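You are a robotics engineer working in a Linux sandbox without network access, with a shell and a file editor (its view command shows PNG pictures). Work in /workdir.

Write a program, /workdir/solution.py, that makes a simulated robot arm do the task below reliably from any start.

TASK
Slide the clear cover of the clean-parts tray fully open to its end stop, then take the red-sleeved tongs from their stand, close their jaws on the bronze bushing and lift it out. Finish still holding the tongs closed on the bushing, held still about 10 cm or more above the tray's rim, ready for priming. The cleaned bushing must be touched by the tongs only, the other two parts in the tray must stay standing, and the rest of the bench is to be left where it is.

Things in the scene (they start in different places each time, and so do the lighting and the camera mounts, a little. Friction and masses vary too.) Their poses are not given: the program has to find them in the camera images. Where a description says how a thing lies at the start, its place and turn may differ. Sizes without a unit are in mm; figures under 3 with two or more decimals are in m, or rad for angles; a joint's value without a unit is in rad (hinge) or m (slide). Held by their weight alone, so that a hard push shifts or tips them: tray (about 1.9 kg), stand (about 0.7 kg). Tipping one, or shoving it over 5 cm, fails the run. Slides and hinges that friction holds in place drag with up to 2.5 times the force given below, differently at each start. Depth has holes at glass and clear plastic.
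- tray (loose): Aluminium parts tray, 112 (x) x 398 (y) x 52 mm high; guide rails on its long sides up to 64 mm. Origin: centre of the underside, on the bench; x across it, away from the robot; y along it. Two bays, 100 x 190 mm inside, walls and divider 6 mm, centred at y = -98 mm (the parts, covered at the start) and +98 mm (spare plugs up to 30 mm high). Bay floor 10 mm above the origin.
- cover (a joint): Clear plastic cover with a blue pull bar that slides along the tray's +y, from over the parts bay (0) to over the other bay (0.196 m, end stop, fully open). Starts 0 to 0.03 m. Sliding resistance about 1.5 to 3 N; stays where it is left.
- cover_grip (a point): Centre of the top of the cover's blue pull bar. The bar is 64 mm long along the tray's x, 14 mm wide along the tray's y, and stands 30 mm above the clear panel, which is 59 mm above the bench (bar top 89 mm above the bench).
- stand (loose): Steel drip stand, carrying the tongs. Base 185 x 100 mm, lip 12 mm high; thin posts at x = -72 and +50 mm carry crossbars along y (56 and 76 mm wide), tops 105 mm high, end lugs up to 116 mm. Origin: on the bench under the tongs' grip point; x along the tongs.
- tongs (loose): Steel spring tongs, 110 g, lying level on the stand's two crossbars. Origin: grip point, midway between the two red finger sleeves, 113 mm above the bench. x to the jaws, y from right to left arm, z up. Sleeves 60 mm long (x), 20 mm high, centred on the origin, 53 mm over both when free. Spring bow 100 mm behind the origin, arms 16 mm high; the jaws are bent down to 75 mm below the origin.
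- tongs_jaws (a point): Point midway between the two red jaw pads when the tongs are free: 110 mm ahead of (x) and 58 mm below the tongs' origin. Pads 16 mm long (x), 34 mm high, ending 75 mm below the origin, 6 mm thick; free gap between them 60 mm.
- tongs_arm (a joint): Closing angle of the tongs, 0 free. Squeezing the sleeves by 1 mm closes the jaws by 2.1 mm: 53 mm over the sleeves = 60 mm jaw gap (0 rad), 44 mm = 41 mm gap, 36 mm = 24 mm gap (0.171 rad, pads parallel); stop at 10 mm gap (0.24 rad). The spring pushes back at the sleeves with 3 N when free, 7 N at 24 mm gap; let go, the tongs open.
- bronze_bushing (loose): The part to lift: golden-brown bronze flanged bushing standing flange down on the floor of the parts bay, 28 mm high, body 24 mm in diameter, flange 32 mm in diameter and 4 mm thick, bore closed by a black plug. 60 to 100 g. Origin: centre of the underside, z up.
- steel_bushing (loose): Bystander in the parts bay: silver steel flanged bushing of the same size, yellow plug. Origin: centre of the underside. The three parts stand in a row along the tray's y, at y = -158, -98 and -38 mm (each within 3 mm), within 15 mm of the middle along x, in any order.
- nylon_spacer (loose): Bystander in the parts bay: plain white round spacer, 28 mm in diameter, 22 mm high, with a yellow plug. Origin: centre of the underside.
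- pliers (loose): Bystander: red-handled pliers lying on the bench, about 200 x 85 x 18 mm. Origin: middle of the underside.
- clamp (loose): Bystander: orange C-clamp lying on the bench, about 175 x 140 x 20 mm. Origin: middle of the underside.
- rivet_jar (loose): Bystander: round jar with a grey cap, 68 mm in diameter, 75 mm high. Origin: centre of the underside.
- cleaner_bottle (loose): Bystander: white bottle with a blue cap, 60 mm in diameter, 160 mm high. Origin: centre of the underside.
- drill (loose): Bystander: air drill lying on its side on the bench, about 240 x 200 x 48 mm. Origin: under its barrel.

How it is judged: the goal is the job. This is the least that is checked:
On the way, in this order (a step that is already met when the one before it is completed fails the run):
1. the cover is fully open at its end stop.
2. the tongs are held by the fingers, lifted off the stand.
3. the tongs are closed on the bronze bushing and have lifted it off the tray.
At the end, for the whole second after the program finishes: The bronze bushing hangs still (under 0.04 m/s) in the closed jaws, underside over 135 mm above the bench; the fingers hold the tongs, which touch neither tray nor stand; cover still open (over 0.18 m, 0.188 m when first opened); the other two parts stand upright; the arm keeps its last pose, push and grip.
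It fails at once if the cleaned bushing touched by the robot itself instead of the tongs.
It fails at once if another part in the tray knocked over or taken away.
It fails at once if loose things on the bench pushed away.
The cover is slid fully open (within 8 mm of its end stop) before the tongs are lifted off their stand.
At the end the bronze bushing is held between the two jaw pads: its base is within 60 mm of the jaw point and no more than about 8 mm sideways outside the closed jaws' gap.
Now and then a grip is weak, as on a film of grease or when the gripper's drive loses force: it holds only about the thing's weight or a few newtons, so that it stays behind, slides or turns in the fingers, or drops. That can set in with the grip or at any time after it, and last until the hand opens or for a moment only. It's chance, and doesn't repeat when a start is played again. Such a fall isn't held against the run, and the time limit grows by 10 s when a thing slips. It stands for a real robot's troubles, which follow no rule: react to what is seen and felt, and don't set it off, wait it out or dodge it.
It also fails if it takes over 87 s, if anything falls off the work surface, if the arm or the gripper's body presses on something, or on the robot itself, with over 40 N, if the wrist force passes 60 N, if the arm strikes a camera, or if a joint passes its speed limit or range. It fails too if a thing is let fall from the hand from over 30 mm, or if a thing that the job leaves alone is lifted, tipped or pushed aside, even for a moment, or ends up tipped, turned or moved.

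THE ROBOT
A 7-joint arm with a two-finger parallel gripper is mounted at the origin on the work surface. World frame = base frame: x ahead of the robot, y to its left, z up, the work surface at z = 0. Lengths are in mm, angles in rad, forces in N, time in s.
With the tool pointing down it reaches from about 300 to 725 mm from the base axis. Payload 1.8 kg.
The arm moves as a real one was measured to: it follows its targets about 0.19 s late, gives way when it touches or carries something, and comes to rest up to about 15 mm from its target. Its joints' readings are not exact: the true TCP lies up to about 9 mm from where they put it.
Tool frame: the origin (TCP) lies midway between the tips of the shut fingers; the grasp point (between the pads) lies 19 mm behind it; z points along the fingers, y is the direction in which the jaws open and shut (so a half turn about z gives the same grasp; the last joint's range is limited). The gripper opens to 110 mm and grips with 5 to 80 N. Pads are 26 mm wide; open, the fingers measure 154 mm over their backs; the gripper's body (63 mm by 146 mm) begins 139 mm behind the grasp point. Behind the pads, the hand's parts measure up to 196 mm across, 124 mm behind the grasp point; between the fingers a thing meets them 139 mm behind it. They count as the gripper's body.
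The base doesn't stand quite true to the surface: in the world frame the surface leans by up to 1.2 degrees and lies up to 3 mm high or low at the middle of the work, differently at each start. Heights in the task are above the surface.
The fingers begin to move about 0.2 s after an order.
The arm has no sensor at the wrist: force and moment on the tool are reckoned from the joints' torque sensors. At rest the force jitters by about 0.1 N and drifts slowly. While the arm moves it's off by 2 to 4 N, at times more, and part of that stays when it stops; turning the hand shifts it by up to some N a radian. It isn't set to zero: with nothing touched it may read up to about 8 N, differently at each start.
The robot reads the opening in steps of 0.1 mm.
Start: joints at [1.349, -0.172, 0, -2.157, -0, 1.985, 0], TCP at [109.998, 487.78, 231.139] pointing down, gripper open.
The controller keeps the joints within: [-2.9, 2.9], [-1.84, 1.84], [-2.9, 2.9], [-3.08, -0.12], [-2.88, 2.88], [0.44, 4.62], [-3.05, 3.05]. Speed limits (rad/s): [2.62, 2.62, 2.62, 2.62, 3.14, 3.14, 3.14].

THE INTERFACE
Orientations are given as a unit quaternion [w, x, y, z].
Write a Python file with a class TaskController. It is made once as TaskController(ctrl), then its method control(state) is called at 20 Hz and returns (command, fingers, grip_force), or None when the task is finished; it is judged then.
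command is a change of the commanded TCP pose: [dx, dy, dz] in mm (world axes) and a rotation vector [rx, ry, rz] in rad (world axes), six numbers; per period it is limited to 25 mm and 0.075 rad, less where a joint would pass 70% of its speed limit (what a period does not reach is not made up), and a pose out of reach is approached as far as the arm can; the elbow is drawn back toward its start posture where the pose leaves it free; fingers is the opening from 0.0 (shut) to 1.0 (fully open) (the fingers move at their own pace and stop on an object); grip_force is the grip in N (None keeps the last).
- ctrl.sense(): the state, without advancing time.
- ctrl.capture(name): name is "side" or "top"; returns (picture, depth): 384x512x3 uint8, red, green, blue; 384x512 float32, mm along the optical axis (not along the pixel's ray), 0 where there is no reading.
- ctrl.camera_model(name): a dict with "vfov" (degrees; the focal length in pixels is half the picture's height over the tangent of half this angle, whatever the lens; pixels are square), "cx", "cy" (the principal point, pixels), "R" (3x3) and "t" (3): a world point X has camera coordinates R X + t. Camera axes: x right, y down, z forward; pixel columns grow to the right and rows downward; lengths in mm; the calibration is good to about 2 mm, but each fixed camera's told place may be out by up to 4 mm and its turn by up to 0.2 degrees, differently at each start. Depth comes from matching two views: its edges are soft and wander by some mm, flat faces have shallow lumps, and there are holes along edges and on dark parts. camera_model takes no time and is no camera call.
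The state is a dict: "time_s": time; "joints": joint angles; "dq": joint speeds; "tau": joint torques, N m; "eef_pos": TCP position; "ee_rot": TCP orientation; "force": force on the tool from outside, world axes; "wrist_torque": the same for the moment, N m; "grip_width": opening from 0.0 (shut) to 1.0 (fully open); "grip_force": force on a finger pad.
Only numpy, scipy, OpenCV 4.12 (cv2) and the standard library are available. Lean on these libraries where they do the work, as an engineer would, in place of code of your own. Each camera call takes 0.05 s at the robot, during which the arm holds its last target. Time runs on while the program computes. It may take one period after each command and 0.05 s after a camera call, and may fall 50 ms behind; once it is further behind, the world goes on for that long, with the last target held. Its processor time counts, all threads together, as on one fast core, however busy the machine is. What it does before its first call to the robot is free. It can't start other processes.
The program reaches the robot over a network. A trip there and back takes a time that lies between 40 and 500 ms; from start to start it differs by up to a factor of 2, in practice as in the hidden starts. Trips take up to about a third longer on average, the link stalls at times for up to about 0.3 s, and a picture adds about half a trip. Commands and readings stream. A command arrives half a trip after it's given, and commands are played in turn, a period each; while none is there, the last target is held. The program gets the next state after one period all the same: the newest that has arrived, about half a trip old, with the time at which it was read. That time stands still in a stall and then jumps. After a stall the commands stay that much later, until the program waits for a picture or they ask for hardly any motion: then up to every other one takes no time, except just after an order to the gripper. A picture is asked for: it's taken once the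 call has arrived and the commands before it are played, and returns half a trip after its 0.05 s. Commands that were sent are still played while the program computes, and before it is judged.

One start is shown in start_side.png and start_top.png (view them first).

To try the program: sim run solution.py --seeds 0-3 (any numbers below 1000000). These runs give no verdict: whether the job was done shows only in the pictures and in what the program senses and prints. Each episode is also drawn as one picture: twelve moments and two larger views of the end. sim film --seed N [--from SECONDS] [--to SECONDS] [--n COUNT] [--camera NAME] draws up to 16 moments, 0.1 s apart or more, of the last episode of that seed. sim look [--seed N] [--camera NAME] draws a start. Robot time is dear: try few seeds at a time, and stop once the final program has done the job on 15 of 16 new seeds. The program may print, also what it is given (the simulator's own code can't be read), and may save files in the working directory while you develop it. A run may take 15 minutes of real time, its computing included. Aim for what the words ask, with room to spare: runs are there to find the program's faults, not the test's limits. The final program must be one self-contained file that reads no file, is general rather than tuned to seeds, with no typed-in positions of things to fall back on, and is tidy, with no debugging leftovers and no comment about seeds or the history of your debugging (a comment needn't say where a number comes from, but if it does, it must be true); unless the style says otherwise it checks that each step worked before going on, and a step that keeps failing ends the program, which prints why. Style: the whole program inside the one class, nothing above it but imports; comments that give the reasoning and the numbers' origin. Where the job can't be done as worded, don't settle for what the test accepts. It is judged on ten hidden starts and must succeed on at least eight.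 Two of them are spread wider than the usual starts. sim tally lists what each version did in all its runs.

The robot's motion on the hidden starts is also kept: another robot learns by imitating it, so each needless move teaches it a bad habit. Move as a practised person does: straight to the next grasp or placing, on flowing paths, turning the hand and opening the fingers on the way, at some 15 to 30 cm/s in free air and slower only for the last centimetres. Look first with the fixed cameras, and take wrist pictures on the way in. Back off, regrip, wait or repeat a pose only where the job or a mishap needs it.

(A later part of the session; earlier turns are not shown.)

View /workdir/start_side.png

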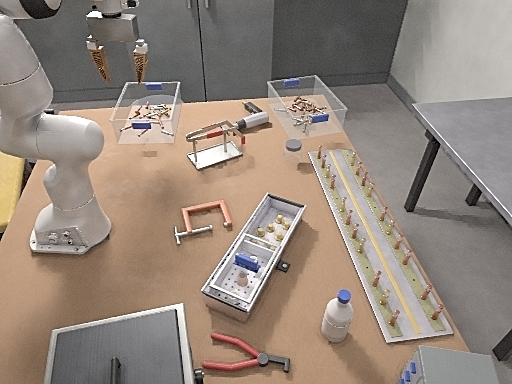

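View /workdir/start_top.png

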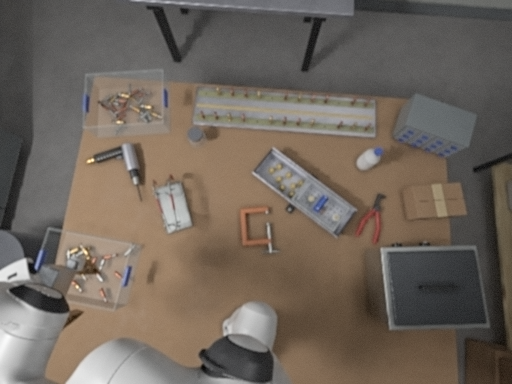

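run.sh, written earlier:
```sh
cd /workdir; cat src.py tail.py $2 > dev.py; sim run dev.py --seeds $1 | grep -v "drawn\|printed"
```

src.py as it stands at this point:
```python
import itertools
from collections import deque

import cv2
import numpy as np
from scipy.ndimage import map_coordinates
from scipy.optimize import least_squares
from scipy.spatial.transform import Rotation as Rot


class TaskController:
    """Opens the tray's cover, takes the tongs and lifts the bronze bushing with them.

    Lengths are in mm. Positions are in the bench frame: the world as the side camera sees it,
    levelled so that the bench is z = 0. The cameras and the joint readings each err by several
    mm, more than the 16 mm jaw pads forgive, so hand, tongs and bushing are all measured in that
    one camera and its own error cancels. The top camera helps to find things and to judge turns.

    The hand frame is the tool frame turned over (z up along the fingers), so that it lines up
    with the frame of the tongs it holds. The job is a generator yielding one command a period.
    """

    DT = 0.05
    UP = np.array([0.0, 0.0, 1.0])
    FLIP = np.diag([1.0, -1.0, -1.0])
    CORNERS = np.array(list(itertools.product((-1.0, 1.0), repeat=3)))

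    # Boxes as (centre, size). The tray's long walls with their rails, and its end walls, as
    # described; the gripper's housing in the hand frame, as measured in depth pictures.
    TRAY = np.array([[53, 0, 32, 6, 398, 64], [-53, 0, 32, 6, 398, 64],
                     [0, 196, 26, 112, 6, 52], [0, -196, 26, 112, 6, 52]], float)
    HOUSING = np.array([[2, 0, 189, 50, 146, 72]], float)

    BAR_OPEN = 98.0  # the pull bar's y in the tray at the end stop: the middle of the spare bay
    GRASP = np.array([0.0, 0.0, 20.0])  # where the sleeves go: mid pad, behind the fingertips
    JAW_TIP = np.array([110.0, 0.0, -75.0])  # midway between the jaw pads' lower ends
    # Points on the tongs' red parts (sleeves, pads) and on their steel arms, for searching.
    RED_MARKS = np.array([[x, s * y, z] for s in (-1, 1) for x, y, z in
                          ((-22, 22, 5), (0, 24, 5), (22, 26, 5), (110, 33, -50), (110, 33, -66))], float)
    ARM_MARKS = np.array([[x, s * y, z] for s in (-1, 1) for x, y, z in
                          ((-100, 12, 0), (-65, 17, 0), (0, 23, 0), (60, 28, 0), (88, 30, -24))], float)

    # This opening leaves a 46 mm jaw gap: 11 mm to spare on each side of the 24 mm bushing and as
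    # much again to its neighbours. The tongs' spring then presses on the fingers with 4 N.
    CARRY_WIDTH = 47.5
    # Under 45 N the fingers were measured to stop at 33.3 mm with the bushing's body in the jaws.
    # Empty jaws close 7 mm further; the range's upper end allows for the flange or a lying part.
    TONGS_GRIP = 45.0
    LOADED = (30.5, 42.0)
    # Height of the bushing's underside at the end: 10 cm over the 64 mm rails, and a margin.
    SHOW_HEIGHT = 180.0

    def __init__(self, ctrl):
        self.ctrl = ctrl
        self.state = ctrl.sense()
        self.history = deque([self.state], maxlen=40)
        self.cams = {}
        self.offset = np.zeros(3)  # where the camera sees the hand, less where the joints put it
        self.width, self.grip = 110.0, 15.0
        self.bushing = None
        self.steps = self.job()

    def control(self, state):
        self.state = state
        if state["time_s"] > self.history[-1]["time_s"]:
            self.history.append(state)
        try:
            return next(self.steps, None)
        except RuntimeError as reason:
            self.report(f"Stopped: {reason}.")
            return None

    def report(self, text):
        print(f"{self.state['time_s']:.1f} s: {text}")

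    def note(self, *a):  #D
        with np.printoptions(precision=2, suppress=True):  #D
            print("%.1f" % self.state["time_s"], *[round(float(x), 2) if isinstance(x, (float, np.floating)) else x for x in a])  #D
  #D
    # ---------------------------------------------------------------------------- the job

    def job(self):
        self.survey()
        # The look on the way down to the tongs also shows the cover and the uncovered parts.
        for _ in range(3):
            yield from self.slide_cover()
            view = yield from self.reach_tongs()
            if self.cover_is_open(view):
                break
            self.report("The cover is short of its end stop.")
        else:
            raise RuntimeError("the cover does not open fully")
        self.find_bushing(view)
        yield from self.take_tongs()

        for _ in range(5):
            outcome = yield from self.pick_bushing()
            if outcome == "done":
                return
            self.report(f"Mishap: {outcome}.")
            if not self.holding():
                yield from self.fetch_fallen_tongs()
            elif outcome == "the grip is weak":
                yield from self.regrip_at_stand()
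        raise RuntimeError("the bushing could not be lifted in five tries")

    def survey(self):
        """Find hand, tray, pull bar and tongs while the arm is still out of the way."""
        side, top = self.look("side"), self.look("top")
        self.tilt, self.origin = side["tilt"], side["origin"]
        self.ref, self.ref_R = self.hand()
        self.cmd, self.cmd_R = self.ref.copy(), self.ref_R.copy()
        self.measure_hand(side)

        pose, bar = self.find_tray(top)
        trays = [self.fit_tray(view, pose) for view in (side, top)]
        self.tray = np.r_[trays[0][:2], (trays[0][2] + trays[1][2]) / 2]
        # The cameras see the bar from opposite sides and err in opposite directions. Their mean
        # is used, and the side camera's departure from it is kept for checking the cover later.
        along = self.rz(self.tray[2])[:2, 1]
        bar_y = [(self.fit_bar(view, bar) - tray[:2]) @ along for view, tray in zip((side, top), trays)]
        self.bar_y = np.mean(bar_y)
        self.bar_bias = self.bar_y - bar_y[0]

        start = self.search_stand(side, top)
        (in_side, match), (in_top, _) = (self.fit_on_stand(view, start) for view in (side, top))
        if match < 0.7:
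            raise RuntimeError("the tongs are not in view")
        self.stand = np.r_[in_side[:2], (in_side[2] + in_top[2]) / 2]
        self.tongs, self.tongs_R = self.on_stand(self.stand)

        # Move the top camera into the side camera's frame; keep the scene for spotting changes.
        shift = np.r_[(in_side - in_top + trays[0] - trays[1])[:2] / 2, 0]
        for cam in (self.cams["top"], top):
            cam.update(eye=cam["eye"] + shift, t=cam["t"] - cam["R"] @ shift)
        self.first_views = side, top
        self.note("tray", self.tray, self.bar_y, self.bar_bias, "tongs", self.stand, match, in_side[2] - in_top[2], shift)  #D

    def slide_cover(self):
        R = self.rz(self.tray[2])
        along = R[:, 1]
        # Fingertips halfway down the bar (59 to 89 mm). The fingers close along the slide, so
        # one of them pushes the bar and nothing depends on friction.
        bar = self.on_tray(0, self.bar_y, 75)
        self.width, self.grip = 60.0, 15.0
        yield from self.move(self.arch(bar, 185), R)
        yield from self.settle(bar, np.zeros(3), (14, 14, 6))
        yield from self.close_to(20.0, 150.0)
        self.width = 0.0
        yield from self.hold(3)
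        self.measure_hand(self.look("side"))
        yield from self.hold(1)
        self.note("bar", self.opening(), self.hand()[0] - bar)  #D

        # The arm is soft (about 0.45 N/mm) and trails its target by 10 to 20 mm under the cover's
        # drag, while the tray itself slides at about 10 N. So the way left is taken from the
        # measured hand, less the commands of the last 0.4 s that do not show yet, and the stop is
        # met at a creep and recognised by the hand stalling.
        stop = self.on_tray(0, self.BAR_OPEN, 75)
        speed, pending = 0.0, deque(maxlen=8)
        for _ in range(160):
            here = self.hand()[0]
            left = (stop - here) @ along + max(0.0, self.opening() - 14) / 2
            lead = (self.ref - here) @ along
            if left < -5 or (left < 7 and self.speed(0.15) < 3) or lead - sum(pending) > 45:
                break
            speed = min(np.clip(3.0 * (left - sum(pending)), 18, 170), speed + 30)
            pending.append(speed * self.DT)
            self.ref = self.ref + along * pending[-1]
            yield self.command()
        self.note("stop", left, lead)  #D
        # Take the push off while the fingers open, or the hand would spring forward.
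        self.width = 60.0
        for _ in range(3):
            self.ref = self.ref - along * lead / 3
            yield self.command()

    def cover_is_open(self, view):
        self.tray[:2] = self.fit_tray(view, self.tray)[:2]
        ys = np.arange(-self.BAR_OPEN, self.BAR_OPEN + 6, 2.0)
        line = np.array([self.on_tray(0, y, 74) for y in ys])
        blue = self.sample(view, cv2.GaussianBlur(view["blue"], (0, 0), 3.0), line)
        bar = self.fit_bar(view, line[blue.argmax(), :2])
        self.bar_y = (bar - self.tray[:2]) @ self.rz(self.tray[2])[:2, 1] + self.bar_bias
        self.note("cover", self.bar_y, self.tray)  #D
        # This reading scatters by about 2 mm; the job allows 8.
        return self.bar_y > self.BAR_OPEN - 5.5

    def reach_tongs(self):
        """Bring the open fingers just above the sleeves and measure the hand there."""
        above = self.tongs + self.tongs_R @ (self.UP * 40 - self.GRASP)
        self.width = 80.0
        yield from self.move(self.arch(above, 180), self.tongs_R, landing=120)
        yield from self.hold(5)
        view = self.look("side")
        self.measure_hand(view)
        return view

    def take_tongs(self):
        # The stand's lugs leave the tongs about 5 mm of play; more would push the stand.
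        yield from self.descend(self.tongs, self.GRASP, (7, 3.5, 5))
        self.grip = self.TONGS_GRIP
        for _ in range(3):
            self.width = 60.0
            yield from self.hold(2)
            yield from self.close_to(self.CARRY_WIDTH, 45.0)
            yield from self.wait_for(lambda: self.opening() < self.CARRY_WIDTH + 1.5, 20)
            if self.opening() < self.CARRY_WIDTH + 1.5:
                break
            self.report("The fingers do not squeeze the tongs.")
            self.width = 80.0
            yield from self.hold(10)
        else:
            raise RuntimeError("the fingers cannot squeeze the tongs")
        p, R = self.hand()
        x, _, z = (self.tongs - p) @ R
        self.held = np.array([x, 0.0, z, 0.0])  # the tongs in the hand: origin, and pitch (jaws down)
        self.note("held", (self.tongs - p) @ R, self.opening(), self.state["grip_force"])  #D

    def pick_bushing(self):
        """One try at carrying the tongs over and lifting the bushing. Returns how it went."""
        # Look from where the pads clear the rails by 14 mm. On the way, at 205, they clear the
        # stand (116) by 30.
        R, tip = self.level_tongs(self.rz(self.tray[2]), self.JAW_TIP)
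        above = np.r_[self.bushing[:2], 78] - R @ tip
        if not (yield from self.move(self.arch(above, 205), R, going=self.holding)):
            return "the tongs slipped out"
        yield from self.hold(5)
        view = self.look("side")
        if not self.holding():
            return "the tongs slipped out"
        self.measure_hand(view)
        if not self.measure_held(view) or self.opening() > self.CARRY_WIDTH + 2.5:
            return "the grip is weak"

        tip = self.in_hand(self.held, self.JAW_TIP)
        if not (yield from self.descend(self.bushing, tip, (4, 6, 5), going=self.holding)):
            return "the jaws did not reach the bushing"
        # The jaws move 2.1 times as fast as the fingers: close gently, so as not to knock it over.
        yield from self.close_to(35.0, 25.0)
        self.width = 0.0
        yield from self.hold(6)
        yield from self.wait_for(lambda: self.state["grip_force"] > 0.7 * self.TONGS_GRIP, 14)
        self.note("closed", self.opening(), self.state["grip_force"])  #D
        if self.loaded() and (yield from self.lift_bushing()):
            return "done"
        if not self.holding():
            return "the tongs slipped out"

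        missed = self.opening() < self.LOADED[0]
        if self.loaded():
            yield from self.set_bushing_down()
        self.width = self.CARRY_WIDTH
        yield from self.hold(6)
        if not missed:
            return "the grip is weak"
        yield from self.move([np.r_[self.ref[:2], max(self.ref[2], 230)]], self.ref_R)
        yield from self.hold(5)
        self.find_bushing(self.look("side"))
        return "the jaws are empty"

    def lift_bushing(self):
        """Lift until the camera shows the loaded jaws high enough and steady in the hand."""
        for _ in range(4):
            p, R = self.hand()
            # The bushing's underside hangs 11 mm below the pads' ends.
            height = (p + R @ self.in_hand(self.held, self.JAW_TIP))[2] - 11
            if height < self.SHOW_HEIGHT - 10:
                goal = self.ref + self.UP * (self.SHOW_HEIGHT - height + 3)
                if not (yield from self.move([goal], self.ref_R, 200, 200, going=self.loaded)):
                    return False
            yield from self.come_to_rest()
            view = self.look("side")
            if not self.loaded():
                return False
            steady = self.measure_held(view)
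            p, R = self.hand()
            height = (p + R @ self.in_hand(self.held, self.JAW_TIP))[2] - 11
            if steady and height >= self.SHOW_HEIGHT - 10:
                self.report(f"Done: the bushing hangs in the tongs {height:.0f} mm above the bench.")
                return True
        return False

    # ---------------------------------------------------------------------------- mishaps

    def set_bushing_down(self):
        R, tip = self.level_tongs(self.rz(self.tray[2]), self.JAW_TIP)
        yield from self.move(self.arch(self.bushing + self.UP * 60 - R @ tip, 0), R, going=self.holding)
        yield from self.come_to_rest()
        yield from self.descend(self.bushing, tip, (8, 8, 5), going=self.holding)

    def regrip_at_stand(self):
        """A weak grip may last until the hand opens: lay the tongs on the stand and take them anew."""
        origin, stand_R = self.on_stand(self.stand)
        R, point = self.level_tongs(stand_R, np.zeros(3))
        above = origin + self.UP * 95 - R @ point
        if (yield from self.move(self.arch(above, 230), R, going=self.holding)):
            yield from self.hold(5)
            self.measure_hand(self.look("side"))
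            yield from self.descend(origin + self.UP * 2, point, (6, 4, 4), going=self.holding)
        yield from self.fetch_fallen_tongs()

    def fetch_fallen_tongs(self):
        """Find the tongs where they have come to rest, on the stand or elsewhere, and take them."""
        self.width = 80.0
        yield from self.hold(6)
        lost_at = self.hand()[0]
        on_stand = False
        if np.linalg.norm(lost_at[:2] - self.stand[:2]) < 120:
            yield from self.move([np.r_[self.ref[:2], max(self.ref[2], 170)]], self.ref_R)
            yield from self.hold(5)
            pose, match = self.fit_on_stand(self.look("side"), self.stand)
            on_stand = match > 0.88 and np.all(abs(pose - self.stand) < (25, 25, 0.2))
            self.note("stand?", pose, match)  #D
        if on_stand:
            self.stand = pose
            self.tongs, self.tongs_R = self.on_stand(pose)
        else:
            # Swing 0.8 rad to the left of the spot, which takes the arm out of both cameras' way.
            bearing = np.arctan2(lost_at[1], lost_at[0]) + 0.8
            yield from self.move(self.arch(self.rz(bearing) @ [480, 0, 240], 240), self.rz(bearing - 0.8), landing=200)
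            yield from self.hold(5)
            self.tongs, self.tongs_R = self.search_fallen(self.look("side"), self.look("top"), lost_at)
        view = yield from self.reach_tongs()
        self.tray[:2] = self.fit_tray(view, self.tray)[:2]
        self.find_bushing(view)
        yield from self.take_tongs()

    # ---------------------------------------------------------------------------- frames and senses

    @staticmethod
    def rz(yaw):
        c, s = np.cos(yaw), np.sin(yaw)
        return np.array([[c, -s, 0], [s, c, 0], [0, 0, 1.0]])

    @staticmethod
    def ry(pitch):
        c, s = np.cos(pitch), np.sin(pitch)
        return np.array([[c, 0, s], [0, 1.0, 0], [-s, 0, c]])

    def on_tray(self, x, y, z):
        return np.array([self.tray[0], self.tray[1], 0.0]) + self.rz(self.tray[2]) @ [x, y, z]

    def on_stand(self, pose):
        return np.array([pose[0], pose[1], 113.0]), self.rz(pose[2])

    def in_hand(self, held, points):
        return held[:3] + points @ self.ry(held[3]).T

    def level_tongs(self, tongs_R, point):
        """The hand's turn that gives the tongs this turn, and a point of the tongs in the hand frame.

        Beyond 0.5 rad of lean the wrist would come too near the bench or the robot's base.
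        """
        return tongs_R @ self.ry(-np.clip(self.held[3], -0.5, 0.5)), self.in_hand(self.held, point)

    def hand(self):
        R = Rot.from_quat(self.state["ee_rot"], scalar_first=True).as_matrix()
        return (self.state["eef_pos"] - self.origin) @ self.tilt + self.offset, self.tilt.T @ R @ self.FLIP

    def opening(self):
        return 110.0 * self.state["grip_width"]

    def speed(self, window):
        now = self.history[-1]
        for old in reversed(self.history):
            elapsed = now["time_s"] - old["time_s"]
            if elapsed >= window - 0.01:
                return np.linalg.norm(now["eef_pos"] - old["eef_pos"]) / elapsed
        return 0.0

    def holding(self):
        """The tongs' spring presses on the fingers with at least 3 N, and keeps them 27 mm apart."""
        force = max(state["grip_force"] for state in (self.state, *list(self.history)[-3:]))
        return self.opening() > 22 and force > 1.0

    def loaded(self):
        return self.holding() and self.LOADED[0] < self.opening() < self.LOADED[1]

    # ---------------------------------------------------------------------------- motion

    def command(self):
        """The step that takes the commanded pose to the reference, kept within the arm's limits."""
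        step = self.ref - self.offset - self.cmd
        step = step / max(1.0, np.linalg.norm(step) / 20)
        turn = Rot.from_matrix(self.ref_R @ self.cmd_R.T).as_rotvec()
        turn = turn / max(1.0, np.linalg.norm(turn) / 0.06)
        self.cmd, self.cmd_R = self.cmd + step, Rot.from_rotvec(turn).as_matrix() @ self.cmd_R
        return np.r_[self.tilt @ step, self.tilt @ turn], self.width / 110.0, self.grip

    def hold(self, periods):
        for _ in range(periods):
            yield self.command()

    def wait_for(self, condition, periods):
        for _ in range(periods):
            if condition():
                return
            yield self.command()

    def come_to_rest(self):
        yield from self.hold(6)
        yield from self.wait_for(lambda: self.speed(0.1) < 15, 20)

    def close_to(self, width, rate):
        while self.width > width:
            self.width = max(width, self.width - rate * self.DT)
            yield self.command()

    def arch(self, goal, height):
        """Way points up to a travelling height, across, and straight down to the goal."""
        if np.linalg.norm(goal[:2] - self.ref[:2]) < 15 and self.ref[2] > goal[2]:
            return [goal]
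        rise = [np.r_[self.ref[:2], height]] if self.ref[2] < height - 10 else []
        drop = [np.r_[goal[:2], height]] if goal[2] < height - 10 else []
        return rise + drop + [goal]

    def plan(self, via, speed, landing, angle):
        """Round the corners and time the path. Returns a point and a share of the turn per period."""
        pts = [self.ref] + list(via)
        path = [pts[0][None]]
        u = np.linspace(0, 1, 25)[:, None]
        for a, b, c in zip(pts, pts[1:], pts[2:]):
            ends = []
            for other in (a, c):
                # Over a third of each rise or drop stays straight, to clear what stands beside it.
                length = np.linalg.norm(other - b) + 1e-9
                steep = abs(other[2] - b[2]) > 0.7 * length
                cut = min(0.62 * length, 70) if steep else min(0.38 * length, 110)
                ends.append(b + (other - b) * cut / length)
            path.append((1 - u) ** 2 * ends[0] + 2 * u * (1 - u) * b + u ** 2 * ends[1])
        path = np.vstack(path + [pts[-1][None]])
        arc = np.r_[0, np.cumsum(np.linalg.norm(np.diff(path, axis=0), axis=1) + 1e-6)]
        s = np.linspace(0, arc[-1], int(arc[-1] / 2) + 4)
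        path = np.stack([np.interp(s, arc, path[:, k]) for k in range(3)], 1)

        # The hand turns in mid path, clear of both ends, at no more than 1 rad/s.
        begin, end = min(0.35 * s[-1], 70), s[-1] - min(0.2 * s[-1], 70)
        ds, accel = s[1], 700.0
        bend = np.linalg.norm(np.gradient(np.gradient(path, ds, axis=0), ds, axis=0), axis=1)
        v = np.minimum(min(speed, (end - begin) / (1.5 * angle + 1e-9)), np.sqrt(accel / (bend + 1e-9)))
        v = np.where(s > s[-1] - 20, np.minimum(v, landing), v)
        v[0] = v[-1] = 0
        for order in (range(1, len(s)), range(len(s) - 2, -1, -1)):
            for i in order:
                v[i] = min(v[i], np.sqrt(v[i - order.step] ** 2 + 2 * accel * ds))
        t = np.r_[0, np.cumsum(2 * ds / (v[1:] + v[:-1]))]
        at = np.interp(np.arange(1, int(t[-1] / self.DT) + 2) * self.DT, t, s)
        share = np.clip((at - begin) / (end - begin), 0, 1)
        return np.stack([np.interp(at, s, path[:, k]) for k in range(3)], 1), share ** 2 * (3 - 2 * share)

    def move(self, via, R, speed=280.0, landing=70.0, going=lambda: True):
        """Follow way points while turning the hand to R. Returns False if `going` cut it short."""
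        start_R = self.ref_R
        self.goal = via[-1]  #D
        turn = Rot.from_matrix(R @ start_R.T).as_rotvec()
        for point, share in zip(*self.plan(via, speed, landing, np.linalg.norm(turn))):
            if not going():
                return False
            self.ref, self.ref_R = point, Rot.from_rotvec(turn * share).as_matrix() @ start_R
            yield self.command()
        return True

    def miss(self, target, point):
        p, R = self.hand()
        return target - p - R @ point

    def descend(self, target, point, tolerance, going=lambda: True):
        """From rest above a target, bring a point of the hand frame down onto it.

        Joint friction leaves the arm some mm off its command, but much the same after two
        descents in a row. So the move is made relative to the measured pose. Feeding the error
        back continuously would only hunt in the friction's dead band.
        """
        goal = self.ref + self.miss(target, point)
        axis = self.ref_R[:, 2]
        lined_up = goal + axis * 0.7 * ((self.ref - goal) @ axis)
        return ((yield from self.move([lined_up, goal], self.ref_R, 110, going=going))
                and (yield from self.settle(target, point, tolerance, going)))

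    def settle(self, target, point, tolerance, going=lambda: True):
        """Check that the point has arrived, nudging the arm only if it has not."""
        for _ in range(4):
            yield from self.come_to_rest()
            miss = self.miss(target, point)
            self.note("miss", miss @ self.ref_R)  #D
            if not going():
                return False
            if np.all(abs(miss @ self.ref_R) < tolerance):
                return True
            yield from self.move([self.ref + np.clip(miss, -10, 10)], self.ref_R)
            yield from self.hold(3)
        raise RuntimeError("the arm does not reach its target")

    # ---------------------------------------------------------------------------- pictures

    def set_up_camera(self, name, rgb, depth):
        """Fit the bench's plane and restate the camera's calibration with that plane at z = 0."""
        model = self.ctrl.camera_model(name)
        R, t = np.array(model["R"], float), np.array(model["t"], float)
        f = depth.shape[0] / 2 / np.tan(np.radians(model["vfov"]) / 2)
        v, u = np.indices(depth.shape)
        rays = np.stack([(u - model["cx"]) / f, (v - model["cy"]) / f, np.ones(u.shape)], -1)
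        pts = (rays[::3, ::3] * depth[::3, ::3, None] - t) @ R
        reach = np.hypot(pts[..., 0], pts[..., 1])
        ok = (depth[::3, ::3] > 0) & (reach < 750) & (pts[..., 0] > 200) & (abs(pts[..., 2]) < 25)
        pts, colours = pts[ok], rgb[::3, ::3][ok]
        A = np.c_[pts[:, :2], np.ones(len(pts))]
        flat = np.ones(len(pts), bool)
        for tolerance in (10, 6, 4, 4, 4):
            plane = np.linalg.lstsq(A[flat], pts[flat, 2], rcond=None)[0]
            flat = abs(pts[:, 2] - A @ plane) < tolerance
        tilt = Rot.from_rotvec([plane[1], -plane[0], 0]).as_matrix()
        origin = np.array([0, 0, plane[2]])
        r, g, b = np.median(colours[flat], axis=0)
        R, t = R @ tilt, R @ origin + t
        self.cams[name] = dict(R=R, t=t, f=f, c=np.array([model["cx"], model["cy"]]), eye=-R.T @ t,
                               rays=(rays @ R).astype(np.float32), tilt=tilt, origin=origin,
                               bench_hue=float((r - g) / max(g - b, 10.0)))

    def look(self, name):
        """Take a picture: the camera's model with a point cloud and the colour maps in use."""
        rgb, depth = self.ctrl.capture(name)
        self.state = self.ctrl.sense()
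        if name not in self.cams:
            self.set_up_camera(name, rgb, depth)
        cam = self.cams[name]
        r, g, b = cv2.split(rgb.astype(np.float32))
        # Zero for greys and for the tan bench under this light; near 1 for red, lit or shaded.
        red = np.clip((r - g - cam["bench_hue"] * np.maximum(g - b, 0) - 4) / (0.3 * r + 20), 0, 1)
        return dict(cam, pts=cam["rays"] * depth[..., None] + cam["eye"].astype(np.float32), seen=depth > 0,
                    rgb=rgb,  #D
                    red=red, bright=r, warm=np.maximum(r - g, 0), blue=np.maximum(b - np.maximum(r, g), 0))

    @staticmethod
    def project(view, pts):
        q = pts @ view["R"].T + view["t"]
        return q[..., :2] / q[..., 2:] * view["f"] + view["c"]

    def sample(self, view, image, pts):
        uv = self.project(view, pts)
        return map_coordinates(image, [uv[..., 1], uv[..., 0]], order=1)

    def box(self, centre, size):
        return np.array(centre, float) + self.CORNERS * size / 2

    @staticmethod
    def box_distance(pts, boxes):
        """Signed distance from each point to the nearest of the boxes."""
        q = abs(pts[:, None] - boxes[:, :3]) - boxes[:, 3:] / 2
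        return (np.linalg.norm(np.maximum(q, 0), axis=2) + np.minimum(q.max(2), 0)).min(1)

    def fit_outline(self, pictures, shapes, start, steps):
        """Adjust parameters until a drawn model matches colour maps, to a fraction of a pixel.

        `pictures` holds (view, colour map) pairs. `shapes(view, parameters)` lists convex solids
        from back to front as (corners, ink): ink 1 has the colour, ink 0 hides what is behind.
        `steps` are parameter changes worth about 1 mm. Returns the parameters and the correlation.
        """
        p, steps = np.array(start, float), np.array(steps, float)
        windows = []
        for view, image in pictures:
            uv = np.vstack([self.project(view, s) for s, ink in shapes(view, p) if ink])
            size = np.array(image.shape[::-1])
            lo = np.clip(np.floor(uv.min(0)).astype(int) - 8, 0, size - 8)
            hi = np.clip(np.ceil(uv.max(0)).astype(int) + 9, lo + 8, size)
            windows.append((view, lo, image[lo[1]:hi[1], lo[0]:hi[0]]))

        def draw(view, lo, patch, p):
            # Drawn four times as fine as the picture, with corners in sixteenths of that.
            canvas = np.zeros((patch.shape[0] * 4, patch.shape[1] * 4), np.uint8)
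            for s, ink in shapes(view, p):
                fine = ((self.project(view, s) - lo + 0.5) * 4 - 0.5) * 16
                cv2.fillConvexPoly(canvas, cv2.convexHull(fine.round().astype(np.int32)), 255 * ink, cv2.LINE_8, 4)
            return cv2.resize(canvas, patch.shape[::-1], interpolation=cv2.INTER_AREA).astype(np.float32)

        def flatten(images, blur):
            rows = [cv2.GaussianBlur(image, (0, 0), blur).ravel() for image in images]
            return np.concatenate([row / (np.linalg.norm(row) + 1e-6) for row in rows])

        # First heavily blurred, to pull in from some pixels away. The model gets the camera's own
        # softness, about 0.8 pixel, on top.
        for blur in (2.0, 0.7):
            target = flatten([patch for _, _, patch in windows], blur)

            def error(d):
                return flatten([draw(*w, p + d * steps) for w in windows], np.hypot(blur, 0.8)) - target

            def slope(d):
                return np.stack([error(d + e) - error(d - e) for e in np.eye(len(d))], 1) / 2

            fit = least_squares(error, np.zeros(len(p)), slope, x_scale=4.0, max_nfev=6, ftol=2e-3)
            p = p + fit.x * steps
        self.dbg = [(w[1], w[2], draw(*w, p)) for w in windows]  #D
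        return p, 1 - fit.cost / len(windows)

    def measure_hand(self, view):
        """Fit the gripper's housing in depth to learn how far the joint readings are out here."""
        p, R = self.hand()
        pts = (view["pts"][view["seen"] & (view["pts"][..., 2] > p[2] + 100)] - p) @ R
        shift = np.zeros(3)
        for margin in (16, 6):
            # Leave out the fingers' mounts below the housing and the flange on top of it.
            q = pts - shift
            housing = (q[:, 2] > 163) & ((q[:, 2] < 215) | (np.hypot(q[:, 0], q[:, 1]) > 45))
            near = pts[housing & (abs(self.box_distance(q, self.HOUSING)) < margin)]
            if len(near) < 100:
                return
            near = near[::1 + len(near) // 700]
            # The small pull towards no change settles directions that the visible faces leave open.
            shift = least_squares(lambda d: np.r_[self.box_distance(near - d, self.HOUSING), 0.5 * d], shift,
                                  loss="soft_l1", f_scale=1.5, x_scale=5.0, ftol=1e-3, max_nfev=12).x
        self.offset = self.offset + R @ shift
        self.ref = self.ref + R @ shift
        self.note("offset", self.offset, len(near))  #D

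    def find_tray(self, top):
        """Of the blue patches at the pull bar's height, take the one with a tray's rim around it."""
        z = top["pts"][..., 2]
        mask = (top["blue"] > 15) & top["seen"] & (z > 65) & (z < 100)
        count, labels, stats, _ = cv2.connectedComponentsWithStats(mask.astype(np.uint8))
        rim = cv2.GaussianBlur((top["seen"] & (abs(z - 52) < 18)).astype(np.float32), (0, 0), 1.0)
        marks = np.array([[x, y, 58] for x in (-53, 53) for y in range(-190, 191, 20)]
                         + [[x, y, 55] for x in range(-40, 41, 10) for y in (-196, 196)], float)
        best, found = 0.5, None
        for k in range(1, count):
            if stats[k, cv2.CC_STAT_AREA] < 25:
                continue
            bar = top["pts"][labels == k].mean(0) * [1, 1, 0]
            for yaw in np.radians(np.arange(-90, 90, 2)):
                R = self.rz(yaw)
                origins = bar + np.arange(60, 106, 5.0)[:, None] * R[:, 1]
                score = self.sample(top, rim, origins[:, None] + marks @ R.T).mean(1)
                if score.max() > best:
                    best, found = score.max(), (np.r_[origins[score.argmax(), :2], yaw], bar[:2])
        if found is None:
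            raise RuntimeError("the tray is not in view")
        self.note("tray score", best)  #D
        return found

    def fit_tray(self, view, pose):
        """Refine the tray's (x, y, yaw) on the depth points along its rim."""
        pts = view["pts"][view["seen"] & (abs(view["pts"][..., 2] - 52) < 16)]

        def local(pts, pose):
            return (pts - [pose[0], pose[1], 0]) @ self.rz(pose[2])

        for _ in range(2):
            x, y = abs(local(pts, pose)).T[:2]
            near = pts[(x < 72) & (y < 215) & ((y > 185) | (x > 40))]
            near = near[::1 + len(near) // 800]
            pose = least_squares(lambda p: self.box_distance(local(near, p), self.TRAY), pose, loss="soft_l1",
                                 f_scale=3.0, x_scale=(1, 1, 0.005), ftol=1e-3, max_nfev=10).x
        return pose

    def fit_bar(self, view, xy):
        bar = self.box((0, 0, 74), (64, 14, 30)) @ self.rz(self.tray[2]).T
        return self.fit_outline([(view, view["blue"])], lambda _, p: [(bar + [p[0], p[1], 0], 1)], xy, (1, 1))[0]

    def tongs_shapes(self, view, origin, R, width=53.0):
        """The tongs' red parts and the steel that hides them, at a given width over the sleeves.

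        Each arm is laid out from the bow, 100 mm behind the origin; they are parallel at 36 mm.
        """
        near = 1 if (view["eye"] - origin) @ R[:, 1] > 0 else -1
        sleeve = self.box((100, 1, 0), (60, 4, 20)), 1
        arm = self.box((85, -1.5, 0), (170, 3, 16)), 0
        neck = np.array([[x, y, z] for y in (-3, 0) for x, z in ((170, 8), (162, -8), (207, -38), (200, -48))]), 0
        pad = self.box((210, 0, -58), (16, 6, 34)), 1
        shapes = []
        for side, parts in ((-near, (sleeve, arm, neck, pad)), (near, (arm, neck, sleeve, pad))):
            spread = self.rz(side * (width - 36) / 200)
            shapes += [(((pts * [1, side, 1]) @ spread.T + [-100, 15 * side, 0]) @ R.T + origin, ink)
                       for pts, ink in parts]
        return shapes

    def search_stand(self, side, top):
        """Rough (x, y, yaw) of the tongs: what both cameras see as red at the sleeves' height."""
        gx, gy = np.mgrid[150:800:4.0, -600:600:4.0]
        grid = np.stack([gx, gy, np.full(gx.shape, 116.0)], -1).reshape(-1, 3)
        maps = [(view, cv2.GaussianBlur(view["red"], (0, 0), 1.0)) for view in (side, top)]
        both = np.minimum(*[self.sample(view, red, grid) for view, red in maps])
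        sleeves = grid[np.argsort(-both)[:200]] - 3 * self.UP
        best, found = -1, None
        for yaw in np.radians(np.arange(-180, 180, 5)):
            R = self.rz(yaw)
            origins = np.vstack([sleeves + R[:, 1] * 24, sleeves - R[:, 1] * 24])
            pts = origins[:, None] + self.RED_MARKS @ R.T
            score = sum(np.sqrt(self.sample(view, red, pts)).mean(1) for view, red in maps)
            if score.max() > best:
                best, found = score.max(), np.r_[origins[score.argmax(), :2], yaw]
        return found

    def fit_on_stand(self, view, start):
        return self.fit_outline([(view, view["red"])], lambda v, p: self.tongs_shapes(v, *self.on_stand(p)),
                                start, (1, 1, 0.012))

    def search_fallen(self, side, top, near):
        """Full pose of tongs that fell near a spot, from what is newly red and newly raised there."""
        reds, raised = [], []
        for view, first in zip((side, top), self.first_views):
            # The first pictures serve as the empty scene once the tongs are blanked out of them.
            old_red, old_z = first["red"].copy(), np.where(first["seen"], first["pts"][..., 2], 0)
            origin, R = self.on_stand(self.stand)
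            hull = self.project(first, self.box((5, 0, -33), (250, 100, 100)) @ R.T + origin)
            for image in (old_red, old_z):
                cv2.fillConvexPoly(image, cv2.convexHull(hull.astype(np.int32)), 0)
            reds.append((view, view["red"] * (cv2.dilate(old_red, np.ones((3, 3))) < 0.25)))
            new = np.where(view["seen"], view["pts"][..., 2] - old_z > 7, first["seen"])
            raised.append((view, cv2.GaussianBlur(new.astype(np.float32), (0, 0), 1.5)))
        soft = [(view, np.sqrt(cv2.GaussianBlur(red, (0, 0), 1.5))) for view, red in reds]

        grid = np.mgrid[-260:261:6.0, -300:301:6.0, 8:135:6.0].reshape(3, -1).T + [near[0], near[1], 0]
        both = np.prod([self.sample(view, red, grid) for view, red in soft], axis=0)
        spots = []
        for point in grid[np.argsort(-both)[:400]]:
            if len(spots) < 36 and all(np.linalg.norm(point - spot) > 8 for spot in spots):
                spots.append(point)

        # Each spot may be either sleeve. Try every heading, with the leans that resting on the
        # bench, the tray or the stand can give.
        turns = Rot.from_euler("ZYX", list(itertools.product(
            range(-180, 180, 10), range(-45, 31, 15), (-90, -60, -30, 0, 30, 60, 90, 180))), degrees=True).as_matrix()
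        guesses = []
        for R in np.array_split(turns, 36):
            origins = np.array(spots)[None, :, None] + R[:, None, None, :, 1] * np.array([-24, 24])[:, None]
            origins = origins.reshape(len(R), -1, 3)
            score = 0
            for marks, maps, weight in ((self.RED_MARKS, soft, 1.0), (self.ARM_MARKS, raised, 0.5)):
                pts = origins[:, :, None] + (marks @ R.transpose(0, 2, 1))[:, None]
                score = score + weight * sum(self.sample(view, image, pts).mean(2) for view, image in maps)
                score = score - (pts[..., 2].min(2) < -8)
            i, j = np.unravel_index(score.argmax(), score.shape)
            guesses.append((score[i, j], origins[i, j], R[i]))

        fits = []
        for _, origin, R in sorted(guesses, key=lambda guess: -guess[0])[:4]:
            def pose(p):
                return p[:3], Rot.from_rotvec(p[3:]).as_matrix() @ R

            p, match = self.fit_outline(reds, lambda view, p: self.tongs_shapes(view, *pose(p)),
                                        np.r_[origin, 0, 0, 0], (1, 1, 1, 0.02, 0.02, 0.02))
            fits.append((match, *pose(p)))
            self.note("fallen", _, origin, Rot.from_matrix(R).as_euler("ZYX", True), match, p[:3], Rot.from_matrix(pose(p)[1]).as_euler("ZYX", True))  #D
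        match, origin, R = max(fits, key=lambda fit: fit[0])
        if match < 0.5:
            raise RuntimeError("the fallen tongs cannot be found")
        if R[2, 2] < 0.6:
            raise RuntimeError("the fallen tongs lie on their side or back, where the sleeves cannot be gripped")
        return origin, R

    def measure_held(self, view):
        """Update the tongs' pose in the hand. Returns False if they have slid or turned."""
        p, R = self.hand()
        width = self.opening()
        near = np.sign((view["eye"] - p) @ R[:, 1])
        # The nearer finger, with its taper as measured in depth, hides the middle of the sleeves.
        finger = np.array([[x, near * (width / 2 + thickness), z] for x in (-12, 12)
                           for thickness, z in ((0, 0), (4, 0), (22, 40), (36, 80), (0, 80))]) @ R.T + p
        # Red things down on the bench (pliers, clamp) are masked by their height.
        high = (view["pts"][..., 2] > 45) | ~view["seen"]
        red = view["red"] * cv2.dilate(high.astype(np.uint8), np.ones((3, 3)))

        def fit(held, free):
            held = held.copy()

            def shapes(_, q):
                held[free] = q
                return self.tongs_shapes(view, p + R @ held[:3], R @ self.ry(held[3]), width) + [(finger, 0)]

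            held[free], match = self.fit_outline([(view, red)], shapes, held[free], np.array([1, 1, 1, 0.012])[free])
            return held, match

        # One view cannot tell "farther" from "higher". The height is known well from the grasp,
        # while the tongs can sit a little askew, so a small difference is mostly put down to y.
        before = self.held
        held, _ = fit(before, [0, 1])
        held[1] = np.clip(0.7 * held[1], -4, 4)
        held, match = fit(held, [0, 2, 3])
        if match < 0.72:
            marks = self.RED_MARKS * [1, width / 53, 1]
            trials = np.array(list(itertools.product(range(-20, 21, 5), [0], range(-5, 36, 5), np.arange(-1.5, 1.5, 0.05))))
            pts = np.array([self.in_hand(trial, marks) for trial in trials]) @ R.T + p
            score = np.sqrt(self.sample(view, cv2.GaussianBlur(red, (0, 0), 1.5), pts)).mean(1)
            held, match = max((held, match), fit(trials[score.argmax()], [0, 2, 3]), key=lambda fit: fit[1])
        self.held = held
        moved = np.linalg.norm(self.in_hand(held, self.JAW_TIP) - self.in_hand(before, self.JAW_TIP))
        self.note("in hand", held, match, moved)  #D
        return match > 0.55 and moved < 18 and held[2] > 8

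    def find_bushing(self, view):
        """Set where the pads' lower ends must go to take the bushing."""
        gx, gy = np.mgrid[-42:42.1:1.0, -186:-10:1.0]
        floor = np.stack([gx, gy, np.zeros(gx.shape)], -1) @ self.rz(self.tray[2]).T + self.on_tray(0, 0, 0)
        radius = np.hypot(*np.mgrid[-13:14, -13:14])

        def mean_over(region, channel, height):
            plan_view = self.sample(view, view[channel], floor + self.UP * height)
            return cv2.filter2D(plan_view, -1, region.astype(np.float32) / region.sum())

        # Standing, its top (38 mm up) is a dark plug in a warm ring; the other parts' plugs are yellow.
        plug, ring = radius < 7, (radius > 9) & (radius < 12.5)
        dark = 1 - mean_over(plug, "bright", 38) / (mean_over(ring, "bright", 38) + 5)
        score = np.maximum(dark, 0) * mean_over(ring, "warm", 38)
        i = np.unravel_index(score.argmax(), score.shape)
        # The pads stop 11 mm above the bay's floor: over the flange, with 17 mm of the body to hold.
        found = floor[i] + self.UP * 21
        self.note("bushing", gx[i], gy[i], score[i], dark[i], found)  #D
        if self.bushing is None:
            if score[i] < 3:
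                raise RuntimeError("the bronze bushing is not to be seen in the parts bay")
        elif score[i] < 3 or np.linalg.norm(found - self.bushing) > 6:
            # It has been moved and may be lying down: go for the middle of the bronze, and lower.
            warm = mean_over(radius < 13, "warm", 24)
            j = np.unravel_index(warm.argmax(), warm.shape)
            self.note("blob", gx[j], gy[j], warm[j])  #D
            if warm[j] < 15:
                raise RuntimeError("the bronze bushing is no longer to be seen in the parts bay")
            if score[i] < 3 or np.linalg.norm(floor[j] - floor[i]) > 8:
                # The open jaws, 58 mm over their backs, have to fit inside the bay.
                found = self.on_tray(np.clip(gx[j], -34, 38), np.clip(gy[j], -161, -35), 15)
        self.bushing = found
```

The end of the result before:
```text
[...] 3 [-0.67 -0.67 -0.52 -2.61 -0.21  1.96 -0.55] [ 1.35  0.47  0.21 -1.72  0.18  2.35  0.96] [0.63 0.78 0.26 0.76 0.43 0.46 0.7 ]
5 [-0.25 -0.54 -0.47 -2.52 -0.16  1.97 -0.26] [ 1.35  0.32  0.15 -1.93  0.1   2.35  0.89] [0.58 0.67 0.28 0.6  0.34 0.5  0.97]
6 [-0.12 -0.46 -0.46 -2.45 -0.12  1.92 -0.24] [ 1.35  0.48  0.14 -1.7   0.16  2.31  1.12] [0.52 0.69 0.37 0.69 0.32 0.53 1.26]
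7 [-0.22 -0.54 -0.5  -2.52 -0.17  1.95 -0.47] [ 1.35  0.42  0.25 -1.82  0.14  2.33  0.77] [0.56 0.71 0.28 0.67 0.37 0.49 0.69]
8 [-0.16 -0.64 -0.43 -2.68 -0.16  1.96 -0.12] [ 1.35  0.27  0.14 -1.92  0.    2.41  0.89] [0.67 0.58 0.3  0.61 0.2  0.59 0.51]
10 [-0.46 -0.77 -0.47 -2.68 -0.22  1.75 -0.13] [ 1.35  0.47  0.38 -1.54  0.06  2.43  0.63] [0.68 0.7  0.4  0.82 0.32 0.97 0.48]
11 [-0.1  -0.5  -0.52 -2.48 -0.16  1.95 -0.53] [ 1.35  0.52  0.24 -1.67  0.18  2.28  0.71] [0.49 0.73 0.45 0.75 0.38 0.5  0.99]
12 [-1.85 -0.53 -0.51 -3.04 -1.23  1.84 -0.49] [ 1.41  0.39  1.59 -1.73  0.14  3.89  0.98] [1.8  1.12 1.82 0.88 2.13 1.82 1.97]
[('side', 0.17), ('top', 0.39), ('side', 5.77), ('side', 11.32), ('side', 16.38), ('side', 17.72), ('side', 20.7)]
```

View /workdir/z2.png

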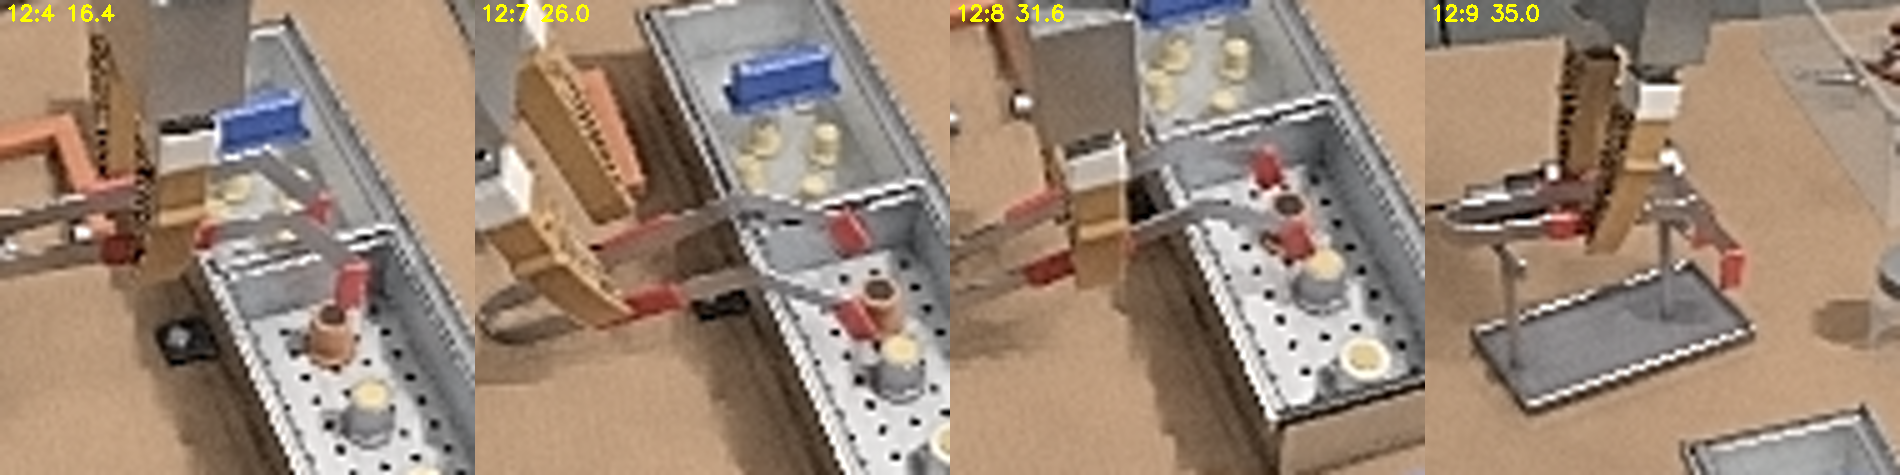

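```bash
cd /workdir; python3 - <<'E'
s=open('src.py').read()
def rep(a,b,n=1):
    global s
    assert s.count(a)>=1,a
    s=s.replace(a,b)
rep('''        above = self.tongs + self.tongs_R @ (self.UP * 40 - self.GRASP)
        self.width = 80.0
        yield from self.move(self.arch(above, 180), self.tongs_R, landing=120)
        yield from self.hold(5)
        view = self.look("side")
        self.measure_hand(view)
        return view
''','''        # The hand stays upright even over tongs that lie aslant: the sleeves can be held at any pitch.
        heading = np.arctan2(-self.tongs_R[0, 1], self.tongs_R[1, 1])
        self.width = 80.0
        yield from self.move(self.arch(self.tongs - self.GRASP + self.UP * 40, 180), self.rz(heading), landing=120)
        return (yield from self.look_at_hand())
''')
rep('''        self.held = np.array([x, 0.0, z, 0.0])  # the tongs in the hand: origin, and pitch (jaws down)
''','''        ahead = self.tongs_R[:, 0] @ R
        # The tongs in the hand: their origin, and their pitch (positive with the jaws down).
        self.held = np.array([x, 0.0, z, np.arctan2(-ahead[2], ahead[0])])
''')
rep('''        yield from self.hold(5)
        view = self.look("side")
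        if not self.holding():
            return "the tongs slipped out"
        self.measure_hand(view)
''','''        view = yield from self.look_at_hand()
        if not self.holding():
            return "the tongs slipped out"
''')
rep('''            yield from self.hold(5)
            self.measure_hand(self.look("side"))
''','''            yield from self.look_at_hand()
''')
rep('''    def close_to(self''','''    def look_at_hand(self):
        """Let the arm arrive (it runs 0.19 s late), then take a side picture and measure the hand."""
        yield from self.hold(6)
        view = self.look("side")
        self.measure_hand(view)
        p, R = self.hand()
        # The arm rests within 15 mm of its command. More means that part of a command was dropped
        # at a joint's speed or reach limit, so the count starts again from where the arm is.
        if np.linalg.norm(p - self.ref) > 20 or Rot.from_matrix(R @ self.cmd_R.T).magnitude() > 0.08:
            self.note("resync", p - self.ref)  #D
            self.ref, self.cmd, self.cmd_R = p, p - self.offset, R
        return view

    def close_to(self''')
rep('''        Beyond 0.5 rad of lean the wrist would come too near the bench or the robot's base.
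        """
        return tongs_R @ self.ry(-np.clip(self.held[3], -0.5, 0.5))''','''        The lean is limited: fingers pointing outwards soon straighten the wrist into its
        singularity (jaws left a little down do no harm), and pointing inwards they cost reach.
        """
        return tongs_R @ self.ry(-np.clip(self.held[3], -0.55, 0.15))''')
rep('''        if R[2, 2] < 0.6:''','''        if R[2, 2] < 0.4 or abs(R[2, 1]) > 0.65:''')
rep('match > 0.88','match > 0.85')
rep('if score[i] < 3 or np.linalg.norm(floor[j] - floor[i]) > 8:','if dark[i] < 0.33 or np.linalg.norm(floor[j] - floor[i]) > 15:')
rep("# It has been moved and may be lying down: go for the middle of the bronze, and lower.","# It has been moved. Unless the plug shows clearly on top of the bronze, it is lying\n            # down: then go for the middle of the bronze, and lower.")
rep('speed=280.0','speed=265.0')
open('src.py','w').write(s)
E
bash run.sh 14 i3.py | grep -v offset;bash run.sh 15 i4.py| grep -v offset;  bash run.sh 16 i3.py| grep -v offset
```

```text
seed 14: ran (37.03 s, 0.72 s of it while the program computed)
  peaks (forces smoothed over 0.04 s; joint_speed as a share of its limit): {'wrist_N': 6.09, 'joint_speed': 0.43}
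    log 13
    0.5 tray score 0.8
    0.5 tray [588.   -94.19   0.13] -79.88 3.96 tongs [473.95 286.33   0.29] 0.95 0.04 [ 2.16 -0.4   0.  ]
    5.2 miss [ 2.06  0.7  -1.46]
    6.0 bar 12.73 [ 1.21  3.47 -2.59]
    8.6 stop -0.64 19.09
    11.5 cover 98.27 [587.46 -94.35   0.13]
    11.5 bushing 3.0 -38.0 11.95 0.48 [ 595.24 -131.66   21.  ]
    12.6 miss [ 0.05 -0.04 -1.08]
    13.4 held [-0.5   0.56 19.07] 48.14 4.0
    16.9 in hand [ 1.27  1.25 21.18  0.01] 0.9 1.87
    18.1 miss [ 0.09 -0.73  0.15]
    19.1 closed 33.34 44.99
    INJECT lift 19.45
    20.2 s: Mishap: the grip is weak.
    23.4 fallen 1.74 [ 464.95 -113.99   44.  ] [-10. -30.  -0.] 0.83 [ 467.73 -113.35   46.01] [ -8.99 -24.61  -1.43]
    23.4 fallen 1.64 [ 472.78 -113.62   44.  ] [  0. -15.   0.] 0.81 [ 471.58 -111.97   45.32] [ -5.9  -16.52   5.77]
    23.4 fallen 1.55 [ 474.99 -115.07   50.  ] [-20. -30.  -0.] 0.76 [ 469.77 -114.29   47.78] [-16.31 -31.67  -3.68]
    23.4 fallen 1.53 [ 478.78 -101.62   32.  ] [ 10.   0. -90.] 0.73 [475.81 -92.55  28.48] [  2.63  -7.13 -99.7 ]
    26.7 bushing 4.0 -53.0 12.53 0.48 [ 599.68 -146.83   21.  ]
    26.7 blob -7.0 -59.0 64.24
    27.9 miss [ 0.25 -0.42 -1.48]
    28.7 held [ 0.18 -0.56 18.6 ] 48.14 3.89
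    31.4 in hand [ 3.54  2.1  19.72 -0.44] 0.92 3.87
    32.7 miss [-1.09 -0.4   1.04]
    33.6 closed 33.65 44.79
    35.6 in hand [ 2.31  0.63 19.89 -0.44] 0.93 1.95
    35.6 s: Done: the bushing hangs in the tongs 182 mm above the bench.
1 run
seed 15: ran (27.87 s, 0.78 s of it while the program computed)
  peaks (forces smoothed over 0.04 s; joint_speed as a share of its limit): {'wrist_N': 8.61, 'joint_speed': 0.24}
    log 14
    0.6 tray score 0.83
    0.6 tray [538.71  -3.28   0.07] -92.47 2.14 tongs [428.74 348.07  -0.07] 0.97 -0.0 [-0.18  0.85  0.  ]
    4.9 miss [ 1.66  2.52 -1.51]
    5.8 bar 12.63 [-0.87  2.02 -1.54]
    6.6 stop 150.82 121.28
    10.4 cover -20.07 [539.08  -4.55   0.07]
    10.4 s: The cover is short of its end stop.
    13.5 miss [ 1.33  3.39 -1.63]
    14.3 bar 12.53 [ 2.52 -1.66  0.4 ]
    16.4 stop 1.95 20.49
    19.2 cover 96.04 [538.71  -3.37   0.07]
    19.2 bushing 8.0 -40.0 14.86 0.59 [549.34 -42.75  21.  ]
    20.4 miss [ 0.68 -1.03 -0.96]
    21.2 held [-0.24 -0.59 19.24] 48.45 3.88
    INJECT early 22.0
    22.6 s: Mishap: the tongs slipped out.
    25.9 fallen 1.57 [423.78 258.9   20.  ] [ 30.   0. 180.] 0.88 [421.74 257.21  11.54] [  32.87    0.46 -174.86]
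    25.9 fallen 1.41 [426.35 250.07  26.  ] [ 40.  15. 180.] 0.87 [421.52 258.51  11.79] [  33.63   -0.9  -171.54]
    25.9 fallen 1.27 [427.57 254.23  20.  ] [ 20. -15. 180.] 0.83 [422.87 259.33   9.01] [  26.61   -9.02 -174.11]
    25.9 fallen 1.2 [429.39 259.11  14.  ] [ 50.  15. 180.] 0.73 [425.1  263.12   4.17] [  39.87    7.27 -178.05]
    25.9 s: Stopped: the fallen tongs lie on their side or back, where the sleeves cannot be gripped.
1 run
seed 16: ran (37.37 s, 0.82 s of it while the program computed)
  peaks (forces smoothed over 0.04 s; joint_speed as a share of its limit): {'wrist_N': 5.29, 'joint_speed': 0.56}
    log 15
    0.5 tray score 0.75
    0.5 tray [ 647.36 -117.91   -0.  ] -78.23 2.92 tongs [500.72 237.43  -0.07] 0.98 0.04 [6.5  1.81 0.  ]
    5.3 miss [ 1.78 -1.31 -1.23]
    6.1 bar 12.73 [ 0.22  3.96 -3.44]
    8.7 stop 0.91 16.43
    11.5 cover 96.39 [ 646.99 -117.64   -0.  ]
    11.5 bushing 2.0 -98.0 16.2 0.64 [ 648.65 -215.65   21.  ]
    12.6 miss [ 0.31 -0.33  0.18]
    13.3 held [-0.27 -0.07 20.23] 48.76 3.91
    16.9 in hand [ 4.98  1.43 22.3   0.02] 0.96 3.5
    18.0 miss [ 0.66 -0.66  0.24]
    18.9 closed 33.34 45.0
    INJECT lift 19.3083
    20.1 s: Mishap: the grip is weak.
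    23.4 fallen 1.7 [ 518.72 -225.33   44.  ] [-20. -30.  -0.] 0.84 [ 521.61 -227.26   43.6 ] [-15.   -25.54  -6.62]
    23.4 fallen 1.55 [ 520.68 -230.24   50.  ] [-10. -15.   0.] 0.82 [ 521.21 -227.02   43.86] [-12.12 -21.72  -7.71]
    23.4 fallen 1.35 [ 521.71 -226.88   48.39] [-30. -30.  30.] 0.84 [ 520.85 -226.59   42.18] [-14.49 -26.38  -6.94]
    23.4 fallen 1.35 [ 516.35 -245.76   67.18] [ 20.  15. -90.] 0.5 [ 512.93 -239.16   66.77] [  8.17   4.25 -97.01]
    27.1 bushing -11.0 -186.0 10.0 0.41 [ 637.65 -303.94   21.  ]
    27.1 blob 3.0 -106.0 63.97
    28.2 miss [ 0.7 -0.3 -1.9]
    29.0 held [ 0.42 -1.3  18.45] 48.04 3.97
    31.8 in hand [ 0.84  3.59 20.64 -0.44] 0.94 3.59
    33.0 miss [-3.51  1.85  2.84]
    34.0 closed 33.34 44.96
    36.0 in hand [ 1.22  3.74 21.3  -0.46] 0.94 3.25
    36.0 s: Done: the bushing hangs in the tongs 185 mm above the bench.
1 run
```

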